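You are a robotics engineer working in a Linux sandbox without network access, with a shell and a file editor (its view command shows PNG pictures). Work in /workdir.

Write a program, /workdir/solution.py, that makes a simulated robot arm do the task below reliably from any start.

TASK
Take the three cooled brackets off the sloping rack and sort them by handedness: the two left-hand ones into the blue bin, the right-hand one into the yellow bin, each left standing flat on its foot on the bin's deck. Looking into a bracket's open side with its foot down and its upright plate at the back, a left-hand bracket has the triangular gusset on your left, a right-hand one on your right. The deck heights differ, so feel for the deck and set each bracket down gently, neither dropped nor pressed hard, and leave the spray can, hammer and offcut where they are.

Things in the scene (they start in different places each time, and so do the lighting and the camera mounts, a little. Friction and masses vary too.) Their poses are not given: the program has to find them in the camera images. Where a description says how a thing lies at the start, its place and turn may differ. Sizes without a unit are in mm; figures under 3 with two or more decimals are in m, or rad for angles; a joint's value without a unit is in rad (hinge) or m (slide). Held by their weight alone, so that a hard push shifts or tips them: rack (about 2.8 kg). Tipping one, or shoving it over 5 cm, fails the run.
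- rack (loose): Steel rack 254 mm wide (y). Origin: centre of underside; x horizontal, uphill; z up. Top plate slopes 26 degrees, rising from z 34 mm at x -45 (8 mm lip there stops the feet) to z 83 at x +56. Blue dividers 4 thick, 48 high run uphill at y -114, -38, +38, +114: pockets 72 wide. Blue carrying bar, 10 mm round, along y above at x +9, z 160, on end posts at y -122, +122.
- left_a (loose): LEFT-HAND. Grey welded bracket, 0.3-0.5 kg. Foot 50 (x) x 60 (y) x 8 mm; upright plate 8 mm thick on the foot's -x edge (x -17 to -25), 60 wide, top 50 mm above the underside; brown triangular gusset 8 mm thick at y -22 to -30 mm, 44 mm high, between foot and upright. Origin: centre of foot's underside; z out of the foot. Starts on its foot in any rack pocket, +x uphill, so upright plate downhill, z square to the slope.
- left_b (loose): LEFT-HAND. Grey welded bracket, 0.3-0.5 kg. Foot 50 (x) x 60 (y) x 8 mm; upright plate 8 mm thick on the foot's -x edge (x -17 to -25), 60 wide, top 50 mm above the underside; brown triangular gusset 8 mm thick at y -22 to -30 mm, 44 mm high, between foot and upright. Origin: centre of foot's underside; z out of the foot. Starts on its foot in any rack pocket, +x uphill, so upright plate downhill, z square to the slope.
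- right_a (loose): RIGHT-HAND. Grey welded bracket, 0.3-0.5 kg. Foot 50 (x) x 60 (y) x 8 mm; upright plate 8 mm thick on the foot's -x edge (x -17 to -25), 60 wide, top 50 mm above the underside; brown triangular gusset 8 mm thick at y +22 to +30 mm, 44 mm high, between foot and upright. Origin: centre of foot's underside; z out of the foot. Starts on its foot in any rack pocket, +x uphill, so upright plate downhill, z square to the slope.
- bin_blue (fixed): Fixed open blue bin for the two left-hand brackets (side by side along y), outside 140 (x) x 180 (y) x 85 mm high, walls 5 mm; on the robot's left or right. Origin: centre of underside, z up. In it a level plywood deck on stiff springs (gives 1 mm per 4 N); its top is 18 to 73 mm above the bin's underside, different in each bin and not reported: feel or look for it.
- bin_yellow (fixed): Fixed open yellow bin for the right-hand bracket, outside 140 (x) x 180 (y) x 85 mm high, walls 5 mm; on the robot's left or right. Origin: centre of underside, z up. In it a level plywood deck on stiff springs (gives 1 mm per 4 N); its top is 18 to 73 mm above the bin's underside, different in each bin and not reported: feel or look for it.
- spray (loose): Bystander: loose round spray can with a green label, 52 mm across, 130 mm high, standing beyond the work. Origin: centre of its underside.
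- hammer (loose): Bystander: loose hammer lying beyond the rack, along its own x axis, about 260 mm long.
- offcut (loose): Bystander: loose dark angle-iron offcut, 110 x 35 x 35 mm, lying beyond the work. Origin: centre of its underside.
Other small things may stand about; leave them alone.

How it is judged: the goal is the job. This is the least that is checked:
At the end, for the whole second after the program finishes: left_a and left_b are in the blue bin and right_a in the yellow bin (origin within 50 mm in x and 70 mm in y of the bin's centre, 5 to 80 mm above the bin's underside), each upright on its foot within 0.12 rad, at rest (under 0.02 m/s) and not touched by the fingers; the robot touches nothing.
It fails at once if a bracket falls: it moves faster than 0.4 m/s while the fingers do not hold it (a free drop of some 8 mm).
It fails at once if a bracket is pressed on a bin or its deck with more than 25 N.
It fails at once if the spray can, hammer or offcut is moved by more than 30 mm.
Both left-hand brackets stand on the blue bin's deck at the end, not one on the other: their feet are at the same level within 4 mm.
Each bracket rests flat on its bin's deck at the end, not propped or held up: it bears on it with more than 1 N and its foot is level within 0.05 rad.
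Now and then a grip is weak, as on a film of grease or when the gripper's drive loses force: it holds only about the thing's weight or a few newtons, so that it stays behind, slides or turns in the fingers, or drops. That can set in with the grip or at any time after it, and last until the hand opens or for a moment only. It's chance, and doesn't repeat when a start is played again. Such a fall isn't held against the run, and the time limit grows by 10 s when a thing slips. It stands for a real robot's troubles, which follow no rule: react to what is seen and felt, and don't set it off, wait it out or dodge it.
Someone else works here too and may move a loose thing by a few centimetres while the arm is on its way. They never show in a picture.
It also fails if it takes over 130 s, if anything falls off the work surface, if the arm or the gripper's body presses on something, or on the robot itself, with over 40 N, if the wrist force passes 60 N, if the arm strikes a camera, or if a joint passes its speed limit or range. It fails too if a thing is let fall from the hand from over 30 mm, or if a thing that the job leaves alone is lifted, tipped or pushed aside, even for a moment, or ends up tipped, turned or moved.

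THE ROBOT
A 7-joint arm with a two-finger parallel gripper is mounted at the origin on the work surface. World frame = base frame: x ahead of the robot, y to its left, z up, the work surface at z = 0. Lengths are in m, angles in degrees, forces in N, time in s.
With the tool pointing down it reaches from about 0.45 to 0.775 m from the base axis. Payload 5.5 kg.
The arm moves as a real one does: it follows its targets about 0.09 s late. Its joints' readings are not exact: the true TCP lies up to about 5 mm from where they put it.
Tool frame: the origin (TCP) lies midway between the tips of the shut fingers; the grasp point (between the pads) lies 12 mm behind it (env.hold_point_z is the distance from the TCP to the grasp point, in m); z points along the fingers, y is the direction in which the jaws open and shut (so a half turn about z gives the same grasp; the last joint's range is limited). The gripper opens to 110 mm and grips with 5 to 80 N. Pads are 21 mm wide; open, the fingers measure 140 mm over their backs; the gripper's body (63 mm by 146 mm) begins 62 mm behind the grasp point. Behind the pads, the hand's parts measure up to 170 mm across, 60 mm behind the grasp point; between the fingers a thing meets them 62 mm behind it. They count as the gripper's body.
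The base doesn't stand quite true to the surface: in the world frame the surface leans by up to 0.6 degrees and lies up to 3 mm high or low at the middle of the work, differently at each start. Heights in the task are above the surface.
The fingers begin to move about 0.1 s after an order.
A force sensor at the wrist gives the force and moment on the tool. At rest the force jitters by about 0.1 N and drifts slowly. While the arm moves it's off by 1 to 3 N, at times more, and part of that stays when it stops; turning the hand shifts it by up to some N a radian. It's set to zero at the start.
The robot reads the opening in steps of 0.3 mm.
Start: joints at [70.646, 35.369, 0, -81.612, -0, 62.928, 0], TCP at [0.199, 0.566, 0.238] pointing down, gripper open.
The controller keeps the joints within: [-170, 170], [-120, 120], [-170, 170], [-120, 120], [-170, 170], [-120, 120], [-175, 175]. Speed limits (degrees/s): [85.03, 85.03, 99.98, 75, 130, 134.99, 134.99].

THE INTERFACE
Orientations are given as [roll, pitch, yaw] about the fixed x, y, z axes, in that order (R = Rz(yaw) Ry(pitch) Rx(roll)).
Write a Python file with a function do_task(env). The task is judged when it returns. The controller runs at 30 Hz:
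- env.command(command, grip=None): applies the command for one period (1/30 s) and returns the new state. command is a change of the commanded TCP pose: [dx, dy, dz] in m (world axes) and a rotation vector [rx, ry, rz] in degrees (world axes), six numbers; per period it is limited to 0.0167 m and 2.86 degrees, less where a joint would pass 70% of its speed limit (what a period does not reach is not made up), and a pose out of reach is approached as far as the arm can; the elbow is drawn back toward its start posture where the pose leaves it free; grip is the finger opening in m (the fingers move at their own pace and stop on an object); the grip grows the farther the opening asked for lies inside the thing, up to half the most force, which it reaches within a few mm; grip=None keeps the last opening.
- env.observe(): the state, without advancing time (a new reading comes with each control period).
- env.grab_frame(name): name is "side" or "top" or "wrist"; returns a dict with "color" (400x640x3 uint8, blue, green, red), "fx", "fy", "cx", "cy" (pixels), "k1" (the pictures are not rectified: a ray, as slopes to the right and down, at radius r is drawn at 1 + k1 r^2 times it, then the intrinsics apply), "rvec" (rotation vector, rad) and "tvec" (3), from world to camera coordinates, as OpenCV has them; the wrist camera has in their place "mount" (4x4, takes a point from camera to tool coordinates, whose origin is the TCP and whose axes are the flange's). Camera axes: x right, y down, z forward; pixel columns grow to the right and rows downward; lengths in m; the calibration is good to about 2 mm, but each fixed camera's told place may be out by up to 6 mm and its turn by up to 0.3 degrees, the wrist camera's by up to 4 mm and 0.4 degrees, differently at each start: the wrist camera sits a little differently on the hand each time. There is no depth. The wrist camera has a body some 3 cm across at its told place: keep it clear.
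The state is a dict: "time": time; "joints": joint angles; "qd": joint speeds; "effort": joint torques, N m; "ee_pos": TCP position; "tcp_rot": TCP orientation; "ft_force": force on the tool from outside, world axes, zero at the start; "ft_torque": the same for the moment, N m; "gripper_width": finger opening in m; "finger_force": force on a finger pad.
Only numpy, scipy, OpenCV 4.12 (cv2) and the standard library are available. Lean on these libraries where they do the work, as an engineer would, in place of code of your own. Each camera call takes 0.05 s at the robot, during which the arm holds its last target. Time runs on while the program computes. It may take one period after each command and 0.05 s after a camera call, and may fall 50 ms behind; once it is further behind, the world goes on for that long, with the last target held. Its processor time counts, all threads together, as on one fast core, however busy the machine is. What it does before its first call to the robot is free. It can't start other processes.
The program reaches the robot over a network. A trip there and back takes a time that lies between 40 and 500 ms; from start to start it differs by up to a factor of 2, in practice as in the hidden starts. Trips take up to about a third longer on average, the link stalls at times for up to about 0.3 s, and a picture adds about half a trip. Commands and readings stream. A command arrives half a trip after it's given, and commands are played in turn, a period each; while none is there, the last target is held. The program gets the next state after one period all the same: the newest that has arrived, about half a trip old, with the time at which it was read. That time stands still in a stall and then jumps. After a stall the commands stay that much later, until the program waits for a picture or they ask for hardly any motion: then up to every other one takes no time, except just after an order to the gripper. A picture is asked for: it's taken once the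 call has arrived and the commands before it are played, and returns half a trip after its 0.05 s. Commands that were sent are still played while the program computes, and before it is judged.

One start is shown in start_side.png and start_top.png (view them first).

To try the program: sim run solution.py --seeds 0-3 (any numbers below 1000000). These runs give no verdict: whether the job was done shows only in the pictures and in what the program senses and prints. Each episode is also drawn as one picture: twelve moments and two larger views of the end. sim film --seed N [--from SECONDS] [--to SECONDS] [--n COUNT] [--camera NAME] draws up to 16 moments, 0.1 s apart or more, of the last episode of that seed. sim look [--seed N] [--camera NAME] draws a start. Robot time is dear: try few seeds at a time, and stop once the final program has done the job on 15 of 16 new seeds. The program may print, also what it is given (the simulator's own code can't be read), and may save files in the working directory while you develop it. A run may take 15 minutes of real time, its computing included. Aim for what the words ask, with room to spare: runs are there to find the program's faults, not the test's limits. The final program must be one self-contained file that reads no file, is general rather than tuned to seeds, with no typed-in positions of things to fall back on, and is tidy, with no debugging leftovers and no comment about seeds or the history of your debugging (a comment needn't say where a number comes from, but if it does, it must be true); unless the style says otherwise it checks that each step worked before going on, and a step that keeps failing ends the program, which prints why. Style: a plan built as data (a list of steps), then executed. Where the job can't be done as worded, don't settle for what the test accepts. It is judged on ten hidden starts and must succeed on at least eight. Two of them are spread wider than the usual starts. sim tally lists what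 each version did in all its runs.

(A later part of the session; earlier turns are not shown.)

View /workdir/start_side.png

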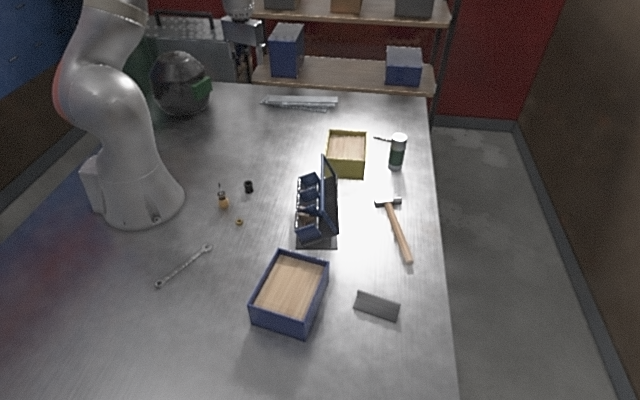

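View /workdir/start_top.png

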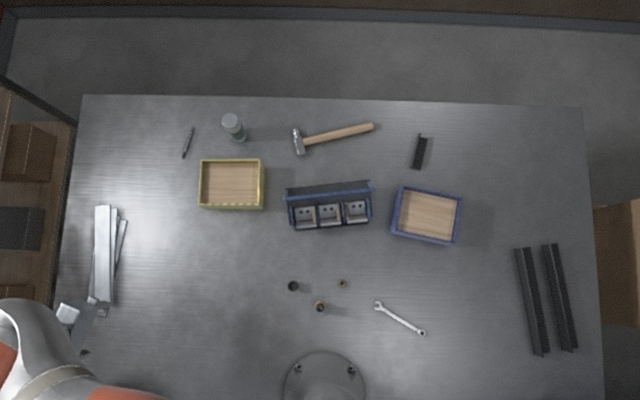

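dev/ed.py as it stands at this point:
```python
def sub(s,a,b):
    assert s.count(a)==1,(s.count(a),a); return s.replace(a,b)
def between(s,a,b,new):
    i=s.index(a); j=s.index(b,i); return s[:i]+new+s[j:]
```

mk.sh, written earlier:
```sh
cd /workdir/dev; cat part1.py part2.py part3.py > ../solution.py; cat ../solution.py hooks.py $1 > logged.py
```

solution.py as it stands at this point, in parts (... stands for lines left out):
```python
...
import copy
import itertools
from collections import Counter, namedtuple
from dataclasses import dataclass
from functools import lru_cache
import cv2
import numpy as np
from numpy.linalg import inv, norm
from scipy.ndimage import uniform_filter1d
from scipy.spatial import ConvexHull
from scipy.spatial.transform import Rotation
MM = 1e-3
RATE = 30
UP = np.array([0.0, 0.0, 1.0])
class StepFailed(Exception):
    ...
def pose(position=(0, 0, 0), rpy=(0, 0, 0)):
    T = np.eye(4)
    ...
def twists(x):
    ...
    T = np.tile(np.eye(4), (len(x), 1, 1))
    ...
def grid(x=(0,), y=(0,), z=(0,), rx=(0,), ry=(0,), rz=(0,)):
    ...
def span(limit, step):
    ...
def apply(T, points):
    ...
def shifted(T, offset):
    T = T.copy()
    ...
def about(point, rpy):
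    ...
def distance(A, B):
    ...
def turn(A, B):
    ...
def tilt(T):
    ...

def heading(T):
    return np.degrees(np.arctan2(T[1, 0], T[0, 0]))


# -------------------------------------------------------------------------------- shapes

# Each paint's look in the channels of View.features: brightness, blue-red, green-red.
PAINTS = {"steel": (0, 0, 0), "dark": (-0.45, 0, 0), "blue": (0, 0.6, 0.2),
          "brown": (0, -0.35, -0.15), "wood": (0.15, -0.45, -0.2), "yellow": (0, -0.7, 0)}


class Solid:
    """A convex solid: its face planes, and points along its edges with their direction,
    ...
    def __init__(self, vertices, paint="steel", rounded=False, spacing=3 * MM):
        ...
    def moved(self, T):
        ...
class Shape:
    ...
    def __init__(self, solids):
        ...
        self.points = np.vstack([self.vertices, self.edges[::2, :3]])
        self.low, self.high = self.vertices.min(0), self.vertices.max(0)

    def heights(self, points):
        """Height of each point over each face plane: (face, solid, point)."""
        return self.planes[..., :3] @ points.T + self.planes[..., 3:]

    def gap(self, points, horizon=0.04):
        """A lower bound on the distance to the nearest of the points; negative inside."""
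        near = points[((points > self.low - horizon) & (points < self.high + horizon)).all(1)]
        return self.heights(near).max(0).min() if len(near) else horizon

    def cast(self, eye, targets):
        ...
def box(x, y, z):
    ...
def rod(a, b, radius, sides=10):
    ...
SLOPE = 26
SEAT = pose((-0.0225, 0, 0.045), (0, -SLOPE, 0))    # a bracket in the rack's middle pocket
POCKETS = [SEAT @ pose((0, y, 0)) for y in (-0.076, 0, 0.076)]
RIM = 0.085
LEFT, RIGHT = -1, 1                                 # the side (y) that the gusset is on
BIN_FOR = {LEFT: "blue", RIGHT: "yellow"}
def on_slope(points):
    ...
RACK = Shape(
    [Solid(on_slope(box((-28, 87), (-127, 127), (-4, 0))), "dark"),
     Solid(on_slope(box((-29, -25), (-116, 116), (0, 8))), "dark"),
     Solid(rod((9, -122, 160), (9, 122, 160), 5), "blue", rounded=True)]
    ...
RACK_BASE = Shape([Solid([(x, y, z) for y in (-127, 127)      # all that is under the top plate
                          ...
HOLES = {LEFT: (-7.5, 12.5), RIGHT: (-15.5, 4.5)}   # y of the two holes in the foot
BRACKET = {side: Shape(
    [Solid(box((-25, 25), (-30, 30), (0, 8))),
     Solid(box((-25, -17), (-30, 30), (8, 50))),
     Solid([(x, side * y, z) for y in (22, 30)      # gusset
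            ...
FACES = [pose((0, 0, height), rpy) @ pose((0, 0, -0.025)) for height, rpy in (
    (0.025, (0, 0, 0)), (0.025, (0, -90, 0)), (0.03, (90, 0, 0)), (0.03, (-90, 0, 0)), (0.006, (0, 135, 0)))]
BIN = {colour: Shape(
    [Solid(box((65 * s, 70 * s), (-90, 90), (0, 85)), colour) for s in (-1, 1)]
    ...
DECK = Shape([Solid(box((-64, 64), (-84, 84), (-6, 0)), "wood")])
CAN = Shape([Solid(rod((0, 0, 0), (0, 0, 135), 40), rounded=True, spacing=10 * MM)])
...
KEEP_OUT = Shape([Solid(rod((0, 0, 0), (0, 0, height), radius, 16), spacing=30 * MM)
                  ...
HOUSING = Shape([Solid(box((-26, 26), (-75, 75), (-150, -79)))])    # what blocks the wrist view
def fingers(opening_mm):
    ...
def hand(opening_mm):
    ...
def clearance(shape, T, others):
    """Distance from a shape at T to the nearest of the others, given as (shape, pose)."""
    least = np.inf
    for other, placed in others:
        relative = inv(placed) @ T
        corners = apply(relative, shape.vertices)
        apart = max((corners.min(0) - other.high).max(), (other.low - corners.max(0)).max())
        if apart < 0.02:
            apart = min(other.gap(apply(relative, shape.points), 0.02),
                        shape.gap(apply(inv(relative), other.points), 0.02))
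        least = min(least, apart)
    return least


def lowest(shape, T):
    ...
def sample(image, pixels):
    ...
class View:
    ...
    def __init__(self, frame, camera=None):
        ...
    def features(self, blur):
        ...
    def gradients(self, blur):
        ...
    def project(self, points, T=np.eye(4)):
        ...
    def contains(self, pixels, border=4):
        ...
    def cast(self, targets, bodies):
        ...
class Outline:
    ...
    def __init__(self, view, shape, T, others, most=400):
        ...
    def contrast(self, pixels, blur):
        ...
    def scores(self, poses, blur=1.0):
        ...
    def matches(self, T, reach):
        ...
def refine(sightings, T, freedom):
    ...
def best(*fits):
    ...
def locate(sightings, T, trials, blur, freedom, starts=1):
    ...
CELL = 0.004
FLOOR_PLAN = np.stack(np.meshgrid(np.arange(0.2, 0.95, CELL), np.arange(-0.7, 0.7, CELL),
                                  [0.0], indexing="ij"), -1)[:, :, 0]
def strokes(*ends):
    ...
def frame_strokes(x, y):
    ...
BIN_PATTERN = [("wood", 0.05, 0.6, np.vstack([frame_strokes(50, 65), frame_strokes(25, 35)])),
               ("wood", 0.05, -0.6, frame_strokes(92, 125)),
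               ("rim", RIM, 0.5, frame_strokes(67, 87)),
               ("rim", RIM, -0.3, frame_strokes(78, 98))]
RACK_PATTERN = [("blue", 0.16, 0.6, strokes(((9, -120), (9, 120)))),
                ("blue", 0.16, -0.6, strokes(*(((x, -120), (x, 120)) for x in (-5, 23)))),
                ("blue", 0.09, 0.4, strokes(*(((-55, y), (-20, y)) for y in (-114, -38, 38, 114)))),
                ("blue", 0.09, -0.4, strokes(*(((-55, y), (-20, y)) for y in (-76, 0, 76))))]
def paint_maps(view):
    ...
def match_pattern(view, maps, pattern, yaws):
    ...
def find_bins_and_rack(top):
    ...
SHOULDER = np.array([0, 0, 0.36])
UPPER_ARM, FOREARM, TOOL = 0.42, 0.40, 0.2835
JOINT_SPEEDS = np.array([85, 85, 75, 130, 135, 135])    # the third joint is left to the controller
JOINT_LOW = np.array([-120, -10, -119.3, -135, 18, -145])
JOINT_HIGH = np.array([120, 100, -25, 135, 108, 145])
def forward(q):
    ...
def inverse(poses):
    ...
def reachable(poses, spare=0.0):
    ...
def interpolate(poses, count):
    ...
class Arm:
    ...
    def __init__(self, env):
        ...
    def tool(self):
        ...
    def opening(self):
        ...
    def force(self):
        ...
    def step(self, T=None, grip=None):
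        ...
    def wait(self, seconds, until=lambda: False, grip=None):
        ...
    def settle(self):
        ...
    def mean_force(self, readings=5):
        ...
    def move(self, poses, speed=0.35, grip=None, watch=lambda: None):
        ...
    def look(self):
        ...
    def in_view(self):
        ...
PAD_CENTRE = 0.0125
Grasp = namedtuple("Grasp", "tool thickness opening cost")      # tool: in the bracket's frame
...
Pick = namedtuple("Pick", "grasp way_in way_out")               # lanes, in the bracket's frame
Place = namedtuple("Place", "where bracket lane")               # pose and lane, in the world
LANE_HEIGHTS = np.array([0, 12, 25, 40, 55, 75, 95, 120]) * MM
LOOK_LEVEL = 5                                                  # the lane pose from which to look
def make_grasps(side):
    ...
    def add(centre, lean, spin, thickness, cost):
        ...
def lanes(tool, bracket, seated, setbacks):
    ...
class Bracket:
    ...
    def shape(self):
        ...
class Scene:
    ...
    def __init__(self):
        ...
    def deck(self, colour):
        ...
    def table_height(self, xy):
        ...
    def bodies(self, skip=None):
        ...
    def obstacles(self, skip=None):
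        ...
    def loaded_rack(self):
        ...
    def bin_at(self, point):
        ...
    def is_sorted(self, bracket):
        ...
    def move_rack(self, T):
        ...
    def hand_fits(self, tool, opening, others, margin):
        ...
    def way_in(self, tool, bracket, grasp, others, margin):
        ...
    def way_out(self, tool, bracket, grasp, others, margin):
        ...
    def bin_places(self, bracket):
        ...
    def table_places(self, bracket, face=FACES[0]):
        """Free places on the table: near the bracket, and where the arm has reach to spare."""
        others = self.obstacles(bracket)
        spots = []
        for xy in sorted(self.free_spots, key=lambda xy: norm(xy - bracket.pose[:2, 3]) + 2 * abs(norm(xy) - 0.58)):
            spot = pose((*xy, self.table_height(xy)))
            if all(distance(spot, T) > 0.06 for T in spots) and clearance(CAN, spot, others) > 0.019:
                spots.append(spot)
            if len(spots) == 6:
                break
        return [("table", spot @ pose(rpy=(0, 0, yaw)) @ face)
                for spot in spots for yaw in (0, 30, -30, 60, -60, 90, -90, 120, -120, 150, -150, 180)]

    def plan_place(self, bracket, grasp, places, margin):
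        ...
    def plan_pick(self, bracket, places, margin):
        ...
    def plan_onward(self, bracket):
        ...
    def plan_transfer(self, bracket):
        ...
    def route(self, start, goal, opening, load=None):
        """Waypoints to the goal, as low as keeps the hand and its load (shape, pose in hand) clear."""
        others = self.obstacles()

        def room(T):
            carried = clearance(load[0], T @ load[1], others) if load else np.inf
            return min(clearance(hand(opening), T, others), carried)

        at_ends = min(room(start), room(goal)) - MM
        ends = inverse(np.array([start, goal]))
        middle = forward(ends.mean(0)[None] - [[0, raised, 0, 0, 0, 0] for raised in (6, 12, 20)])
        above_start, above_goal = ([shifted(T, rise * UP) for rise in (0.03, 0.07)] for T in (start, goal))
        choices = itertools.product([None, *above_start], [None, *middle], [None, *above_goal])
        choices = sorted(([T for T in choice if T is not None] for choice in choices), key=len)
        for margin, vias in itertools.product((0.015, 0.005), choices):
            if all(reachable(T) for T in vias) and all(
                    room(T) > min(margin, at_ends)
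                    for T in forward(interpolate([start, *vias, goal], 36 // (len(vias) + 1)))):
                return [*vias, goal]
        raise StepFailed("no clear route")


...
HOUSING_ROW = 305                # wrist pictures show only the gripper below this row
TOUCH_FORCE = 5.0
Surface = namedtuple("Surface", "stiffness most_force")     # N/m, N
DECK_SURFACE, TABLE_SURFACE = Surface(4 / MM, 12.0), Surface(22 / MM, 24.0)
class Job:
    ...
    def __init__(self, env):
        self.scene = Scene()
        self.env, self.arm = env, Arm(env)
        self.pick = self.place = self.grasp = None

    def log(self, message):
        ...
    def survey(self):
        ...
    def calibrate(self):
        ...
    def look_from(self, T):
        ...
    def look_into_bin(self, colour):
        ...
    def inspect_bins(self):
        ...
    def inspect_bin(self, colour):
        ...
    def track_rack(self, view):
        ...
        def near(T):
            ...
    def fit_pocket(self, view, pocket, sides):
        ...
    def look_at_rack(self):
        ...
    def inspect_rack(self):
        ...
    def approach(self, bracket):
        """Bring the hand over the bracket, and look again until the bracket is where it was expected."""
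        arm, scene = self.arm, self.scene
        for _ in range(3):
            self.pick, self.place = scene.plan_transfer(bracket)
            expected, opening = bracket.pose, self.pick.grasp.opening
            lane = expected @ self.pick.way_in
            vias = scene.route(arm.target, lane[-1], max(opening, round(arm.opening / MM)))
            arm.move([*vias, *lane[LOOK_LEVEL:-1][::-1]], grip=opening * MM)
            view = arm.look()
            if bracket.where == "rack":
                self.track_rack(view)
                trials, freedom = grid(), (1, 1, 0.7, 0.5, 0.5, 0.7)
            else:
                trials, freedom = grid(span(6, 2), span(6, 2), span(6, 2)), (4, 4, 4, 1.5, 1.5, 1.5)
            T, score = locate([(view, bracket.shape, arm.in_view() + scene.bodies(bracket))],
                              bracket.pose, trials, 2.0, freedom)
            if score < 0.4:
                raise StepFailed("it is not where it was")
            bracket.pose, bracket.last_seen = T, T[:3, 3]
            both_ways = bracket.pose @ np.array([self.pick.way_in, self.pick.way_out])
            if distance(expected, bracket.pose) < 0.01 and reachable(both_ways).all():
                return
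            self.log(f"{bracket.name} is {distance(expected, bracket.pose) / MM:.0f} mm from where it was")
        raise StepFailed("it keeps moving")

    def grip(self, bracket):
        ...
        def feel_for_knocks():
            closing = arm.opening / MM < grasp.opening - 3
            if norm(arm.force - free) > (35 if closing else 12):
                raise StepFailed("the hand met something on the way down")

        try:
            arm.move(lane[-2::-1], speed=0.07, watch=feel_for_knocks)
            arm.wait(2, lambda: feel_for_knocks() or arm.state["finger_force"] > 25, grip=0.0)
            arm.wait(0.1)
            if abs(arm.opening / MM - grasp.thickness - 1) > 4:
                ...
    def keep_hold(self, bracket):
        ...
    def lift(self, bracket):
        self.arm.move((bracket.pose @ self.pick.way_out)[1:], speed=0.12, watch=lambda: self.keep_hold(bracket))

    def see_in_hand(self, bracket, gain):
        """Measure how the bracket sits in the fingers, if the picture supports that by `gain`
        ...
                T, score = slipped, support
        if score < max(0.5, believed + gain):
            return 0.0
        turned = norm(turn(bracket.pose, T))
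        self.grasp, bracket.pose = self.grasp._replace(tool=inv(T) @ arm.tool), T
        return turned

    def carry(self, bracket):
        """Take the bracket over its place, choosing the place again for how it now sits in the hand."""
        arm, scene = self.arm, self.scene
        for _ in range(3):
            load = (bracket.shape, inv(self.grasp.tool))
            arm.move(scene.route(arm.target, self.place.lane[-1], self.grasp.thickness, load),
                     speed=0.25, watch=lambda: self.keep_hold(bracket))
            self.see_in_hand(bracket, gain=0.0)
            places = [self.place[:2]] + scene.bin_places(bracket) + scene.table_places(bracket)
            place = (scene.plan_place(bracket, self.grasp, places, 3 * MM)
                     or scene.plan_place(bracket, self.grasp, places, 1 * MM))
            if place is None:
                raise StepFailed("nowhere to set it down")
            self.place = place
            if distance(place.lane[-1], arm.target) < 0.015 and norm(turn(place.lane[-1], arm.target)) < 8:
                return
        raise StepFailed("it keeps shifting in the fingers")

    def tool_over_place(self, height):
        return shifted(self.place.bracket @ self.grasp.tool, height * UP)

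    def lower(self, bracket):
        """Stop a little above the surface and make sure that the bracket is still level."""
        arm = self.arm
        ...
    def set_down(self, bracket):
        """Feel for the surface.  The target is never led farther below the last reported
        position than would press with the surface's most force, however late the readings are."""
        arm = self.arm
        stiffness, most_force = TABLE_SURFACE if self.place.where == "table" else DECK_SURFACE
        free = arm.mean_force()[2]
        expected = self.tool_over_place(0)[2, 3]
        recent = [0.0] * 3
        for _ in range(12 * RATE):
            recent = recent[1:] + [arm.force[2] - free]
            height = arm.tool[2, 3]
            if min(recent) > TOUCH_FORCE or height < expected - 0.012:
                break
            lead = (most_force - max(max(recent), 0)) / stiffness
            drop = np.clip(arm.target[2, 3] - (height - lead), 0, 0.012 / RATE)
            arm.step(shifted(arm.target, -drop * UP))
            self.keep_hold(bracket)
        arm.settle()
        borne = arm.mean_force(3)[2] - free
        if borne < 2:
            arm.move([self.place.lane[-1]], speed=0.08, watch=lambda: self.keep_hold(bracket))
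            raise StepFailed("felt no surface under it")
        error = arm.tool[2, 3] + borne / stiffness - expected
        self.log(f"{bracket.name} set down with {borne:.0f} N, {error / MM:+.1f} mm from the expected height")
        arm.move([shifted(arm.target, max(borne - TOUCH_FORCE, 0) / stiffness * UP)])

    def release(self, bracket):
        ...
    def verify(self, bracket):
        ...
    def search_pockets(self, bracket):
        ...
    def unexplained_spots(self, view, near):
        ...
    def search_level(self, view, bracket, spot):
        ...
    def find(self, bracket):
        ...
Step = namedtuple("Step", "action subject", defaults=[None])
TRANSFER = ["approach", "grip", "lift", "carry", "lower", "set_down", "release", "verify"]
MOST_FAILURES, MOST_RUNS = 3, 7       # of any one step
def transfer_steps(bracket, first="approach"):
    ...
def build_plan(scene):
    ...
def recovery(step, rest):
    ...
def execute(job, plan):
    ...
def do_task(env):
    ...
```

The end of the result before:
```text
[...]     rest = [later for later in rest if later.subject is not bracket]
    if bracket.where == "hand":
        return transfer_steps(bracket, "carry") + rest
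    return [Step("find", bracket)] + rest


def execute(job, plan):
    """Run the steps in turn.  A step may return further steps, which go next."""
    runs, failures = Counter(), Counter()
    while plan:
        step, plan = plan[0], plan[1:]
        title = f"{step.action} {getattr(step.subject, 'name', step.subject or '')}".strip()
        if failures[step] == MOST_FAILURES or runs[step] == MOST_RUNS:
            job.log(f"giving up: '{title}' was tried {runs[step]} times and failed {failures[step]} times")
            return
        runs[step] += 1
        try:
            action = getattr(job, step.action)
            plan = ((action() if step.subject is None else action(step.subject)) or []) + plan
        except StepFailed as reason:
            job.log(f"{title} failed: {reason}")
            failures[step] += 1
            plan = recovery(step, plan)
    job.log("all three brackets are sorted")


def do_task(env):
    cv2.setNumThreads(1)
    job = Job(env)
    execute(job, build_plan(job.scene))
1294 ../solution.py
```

```bash
cd /workdir/dev; python3 - <<'E'
from ed import *
s=open('part1.py').read()
s=sub(s,"def gap(self, points, horizon=0.04):","def gap(self, points):")
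s=sub(s,"near = points[((points > self.low - horizon) & (points < self.high + horizon)).all(1)]","near = points[((points > self.low - HORIZON) & (points < self.high + HORIZON)).all(1)]")
s=sub(s,"if len(near) else horizon","if len(near) else HORIZON")
s=sub(s,'''        if apart < 0.02:
            apart = min(other.gap(apply(relative, shape.points), 0.02),
                        shape.gap(apply(inv(relative), other.points), 0.02))
''','''        if apart < HORIZON:
            apart = min(other.gap(apply(relative, shape.points)), shape.gap(apply(inv(relative), other.points)))
''')
s=sub(s,"# Each paint's look","HORIZON = 0.026     # clearances are worked out only up to this distance\n\n# Each paint's look")
open('part1.py','w').write(s)
s=open('part2.py').read()
s=sub(s,'''        at_ends = min(room(start), room(goal)) - MM
''','''        def need(T, margin, growth):
            """The clearance wanted at T; it grows with the distance from a tight end."""
            return min(margin, *(at_end - MM + growth * distance(T, end) for end, at_end in tight))

        tight = [(T, room(T)) for T in (start, goal)]
''')
s=sub(s,'''        for margin, vias in itertools.product((0.015, 0.005), choices):
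            if all(reachable(T) for T in vias) and all(
                    room(T) > min(margin, at_ends)
''','''        for rule, vias in itertools.product(((0.025, 0.1), (0.015, 0), (0.005, 0)), choices):
            if all(reachable(T) for T in vias) and all(
                    room(T) > need(T, *rule)
''')
s=sub(s,"clearance(CAN, spot, others) > 0.019","clearance(CAN, spot, others) > 0.02")
open('part2.py','w').write(s)
s=open('part3.py').read()
s=sub(s,'''            arm.wait(2, lambda: feel_for_knocks() or arm.state["finger_force"] > 25, grip=0.0)
            arm.wait(0.1)
''','''            arm.wait(2, lambda: feel_for_knocks() or arm.opening / MM < grasp.thickness + 5, grip=0.0)
            shut = arm.state["time"]
            arm.wait(1, lambda: arm.state["time"] > shut + 0.12)
''')
s=sub(s,'''speed=0.12, watch=lambda: self.keep_hold(bracket))

    def see_in_hand''','''speed=0.12, watch=lambda: self.keep_hold(bracket))
        self.see_in_hand(bracket, gain=0.15)

    def see_in_hand''')
s=between(s,"    def carry(","    def tool_over_place",'''    def choose_place(self, bracket):
        """Keep the planned place if it suits how the bracket now sits in the hand, else take another."""
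        scene = self.scene
        places = [self.place[:2]] + scene.bin_places(bracket) + scene.table_places(bracket)
        place = (scene.plan_place(bracket, self.grasp, places, 3 * MM)
                 or scene.plan_place(bracket, self.grasp, places, 1 * MM))
        if place is None:
            raise StepFailed("nowhere to set it down")
        self.place = place
        return place.lane[-1]

    def carry(self, bracket):
        """Take the bracket over its place."""
        arm = self.arm
        hover = self.choose_place(bracket)
        for _ in range(3):
            load = (bracket.shape, inv(self.grasp.tool))
            arm.move(self.scene.route(arm.target, hover, self.grasp.thickness, load),
                     speed=0.25, watch=lambda: self.keep_hold(bracket))
            self.see_in_hand(bracket, gain=0.0)
            self.hanging_force = arm.force[2]
            hover = self.choose_place(bracket)
            if distance(hover, arm.target) < 0.015 and norm(turn(hover, arm.target)) < 8:
                return
        raise StepFailed("it keeps shifting in the fingers")

''')
s=sub(s,"self.pick = self.place = self.grasp = None","self.pick = self.place = self.grasp = self.hanging_force = None")
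s=sub(s,"free = arm.mean_force()[2]","free = min(arm.mean_force()[2], self.hanging_force + 3.5)   # it may be touching already")
s=sub(s,'''            print''','''            print''') if False else s
s=sub(s,'''            self.log(f"{bracket.name} is {distance(expected, bracket.pose) / MM:.0f} mm from where it was")
''','''            self.log(f"{bracket.name} is {distance(expected, bracket.pose) / MM:.0f} mm off; planning again")
''')
open('part3.py','w').write(s)
E
sh mk.sh; wc -l part*.py; grep -n "^def \|^class \|    def " ../solution.py | awk '{print $2,$3}' | cut -d'(' -f1 | sort | uniq -d; sed -n '/def survey/,/def grip/p' ../solution.py; export OMP_NUM_THREADS=1 OPENBLAS_NUM_THREADS=1; for k in 0 1 2 3; do python3 b7.py $k & done; wait
```

```text
  468 part1.py
  384 part2.py
  457 part3.py
 1309 total
def __init__
def cast
    def survey(self):
        """Find the bins, the rack, the can and free table in the fixed cameras' pictures."""
        scene = self.scene
        top, side = (View(self.env.grab_frame(name)) for name in ("top", "side"))
        scene.bins, scene.rack = find_bins_and_rack(top)

        green = sample(paint_maps(side)["green"], side.project(FLOOR_PLAN + 0.06 * UP))
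        label = (cv2.blur(green, (9, 9)) - cv2.blur(green, (31, 31))) * (FLOOR_PLAN[..., 0] > 0.6)
        if label.max() > 0.05:
            scene.bystanders.append((CAN, pose(FLOOR_PLAN.reshape(-1, 3)[label.argmax()])))

        table = sample(top.features(0.7) - top.features(4.0), top.project(FLOOR_PLAN))
        busy = cv2.dilate(norm(table, axis=2), cv2.getStructuringElement(cv2.MORPH_ELLIPSE, (39, 39)))
        spots, busy = FLOOR_PLAN[::8, ::8, :2].reshape(-1, 2), busy[::8, ::8].ravel()
        usable = (norm(spots, axis=1) > 0.42) & (norm(spots, axis=1) < 0.7) & (abs(spots[:, 1]) < 0.58)
        scene.free_spots = list(spots[usable & (busy < 0.09)])

    def calibrate(self):
        """Correct the wrist camera's told mount by where the fingers appear."""
        arm, sightings = self.arm, []
        for opening in (arm.opening, 0.03):
            arm.wait(1.5, lambda: abs(arm.opening - opening) < 2 * MM, grip=opening)
            frame = arm.look().frame
            sightings.append((View(frame, frame["mount"]), fingers(round(arm.opening / MM)),
                              [(HOUSING, np.eye(4))]))
        error, score = locate(sightings, np.eye(4), grid(span(6, 1.2), span(6, 1.2), span(6, 2)),
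                              1.5, (3, 3, 3, 0.2, 0.2, 0.2), starts=2)
        if score < 0.35:
            raise StepFailed("the fingers are not where the wrist camera should see them")
        arm.mount_error = inv(error)

    def look_from(self, T):
        """A wrist picture, from T or the nearest place in or out from it that is within reach."""
        arm = self.arm
        outward = np.r_[T[:2, 3], 0] / norm(T[:2, 3])
        for step in np.arange(0, 0.2, 0.01):
            for goal in (shifted(T, step * outward), shifted(T, -step * outward)):
                if reachable(goal, 2):
                    arm.move(self.scene.route(arm.target, goal, round(arm.opening / MM)))
                    return arm.look()
        raise StepFailed("no viewpoint within reach")

    def look_into_bin(self, colour):
        T = self.scene.bins[colour]
        aside = 0.025 - 0.05 * np.sign(T[1, 3])
        return self.look_from(T @ pose((-0.035, aside, 0.21), (180, 0, 180)))

    def inspect_bins(self):
        """Adds a step for each bin, the nearer first."""
        bins = self.scene.bins
        return [Step("inspect_bin", colour) for colour in sorted(bins, key=lambda c: distance(bins[c], self.arm.tool))]

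    def inspect_bin(self, colour):
        """Fit a bin closely and see how high its deck is."""
        scene = self.scene
        view = self.look_into_bin(colour)
        T, hand_parts = scene.bins[colour], self.arm.in_view()
        T, score = locate([(view, BIN[colour], hand_parts + [(DECK, T @ pose(0.06 * UP))])], T,
                          grid(span(28, 4), span(28, 4), span(6, 6), rz=span(9, 3)),
                          3.0, (10, 10, 6, 0.4, 0.4, 5), starts=3)
        if score < 0.4:
            raise StepFailed(f"the {colour} bin does not match its picture")
        scene.bins[colour] = T
        others = hand_parts + [(BIN[colour], T)]
        _, height = max((Outline(view, DECK, T @ pose(z * UP), others, 100).scores((T @ pose(z * UP))[None], 1.5)[0], z)
                        for z in np.arange(0.014, 0.079, 0.003))
        deck, score = refine([(view, DECK, others)], T @ pose(height * UP), (0.3, 0.3, 4, 0.05, 0.05, 0.1))
        if score < 0.15:
            raise StepFailed(f"cannot make out the {colour} bin's deck")
        scene.decks[colour] = (inv(T) @ deck)[2, 3]
        self.log(f"{colour} bin: deck {scene.decks[colour] / MM:.0f} mm high")

    def track_rack(self, view):
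        """Fit the rack, which may have been moved, to a wrist picture."""
        scene = self.scene
        sighting = [(view, scene.loaded_rack(), self.arm.in_view())]
        freedom = (20, 20, 5, 0.4, 0.4, 5)

        def near(T):
            return locate(sighting, T, grid(span(9, 3), span(9, 3), span(4, 4), rz=span(3, 1.5)), 2.5, freedom, 2)

        T, score = near(scene.rack)
        if score < 0.6:
            far, _ = locate(sighting, scene.rack, grid(span(64, 4), span(64, 4), rz=span(18, 3)), 4.0, freedom, 4)
            T, score = best((T, score), near(far))
        if score < 0.52:
            raise StepFailed("the rack does not match its picture")
        scene.move_rack(T)

    def fit_pocket(self, view, pocket, sides):
        """Fits of brackets of the given hands in a pocket: against the lip, or else wherever they lie."""
        others = self.arm.in_view() + [(RACK, self.scene.rack)]
        T = self.scene.rack @ pocket
        fits = {side: locate([(view, BRACKET[side], others)], T, grid(y=span(6, 1.5)), 1.5, (1, 4, 0.7, 0.5, 0.5, 1))
                for side in sides}
        if best(*fits.values())[1] < 0.62:
            trials = grid(np.arange(-8, 37, 2), span(6, 2), (0, 4, 8), ry=(0, 9), rz=span(8, 4))
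            for side in sides:
                ajar, score = locate([(view, BRACKET[side], others)], T, trials, 1.5, (3, 3, 2, 3, 3, 3), 2)
                fits[side] = best(fits[side], (ajar, score - 0.05))
        return fits

    def look_at_rack(self):
        view = self.look_from(self.scene.rack @ pose((-0.06, 0.025, 0.23), (180, 0, 180)))
        self.track_rack(view)
        return view

    def inspect_rack(self):
        """Tell each bracket's handedness."""
        view = self.look_at_rack()
        fits = [self.fit_pocket(view, pocket, BRACKET) for pocket in POCKETS]
        rightness = np.array([fit[RIGHT][1] - fit[LEFT][1] for fit in fits])
        if np.diff(np.sort(rightness))[-1] < 0.1:
            raise StepFailed("cannot tell which bracket is the right-hand one")
        for n, (bracket, fit) in enumerate(zip(self.scene.brackets, fits)):
            bracket.side = RIGHT if n == rightness.argmax() else LEFT
            bracket.pose, bracket.where = fit[bracket.side][0], "rack"
            bracket.last_seen = bracket.pose[:3, 3]
            self.log(f"{bracket.name} is {'right' if bracket.side == RIGHT else 'left'}-hand")

    # Moving a bracket

    def approach(self, bracket):
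        """Bring the hand over the bracket, and look again until the bracket is where it was expected."""
        arm, scene = self.arm, self.scene
        for _ in range(3):
            self.pick, self.place = scene.plan_transfer(bracket)
            expected, opening = bracket.pose, self.pick.grasp.opening
            lane = expected @ self.pick.way_in
            vias = scene.route(arm.target, lane[-1], max(opening, round(arm.opening / MM)))
            arm.move([*vias, *lane[LOOK_LEVEL:-1][::-1]], grip=opening * MM)
            view = arm.look()
            if bracket.where == "rack":
                self.track_rack(view)
                trials, freedom = grid(), (1, 1, 0.7, 0.5, 0.5, 0.7)
            else:
                trials, freedom = grid(span(6, 2), span(6, 2), span(6, 2)), (4, 4, 4, 1.5, 1.5, 1.5)
            T, score = locate([(view, bracket.shape, arm.in_view() + scene.bodies(bracket))],
                              bracket.pose, trials, 2.0, freedom)
            if score < 0.4:
                raise StepFailed("it is not where it was")
            bracket.pose, bracket.last_seen = T, T[:3, 3]
            both_ways = bracket.pose @ np.array([self.pick.way_in, self.pick.way_out])
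            if distance(expected, bracket.pose) < 0.01 and reachable(both_ways).all():
                return
            self.log(f"{bracket.name} is {distance(expected, bracket.pose) / MM:.0f} mm off; planning again")
        raise StepFailed("it keeps moving")

    def grip(self, bracket):
2 bad 0 table 0
1 bad 0 table 0
0 bad 0 table 0
3 45 plan2 no grasp is both within reach and clear of obstacles [440.  60.   0.   0.   0.  20.] {'blue': (array([ 315., -365.]), 0.035), 'yellow': (array([475., 360.]), 0.052)}
3 bad 1 table 0
```

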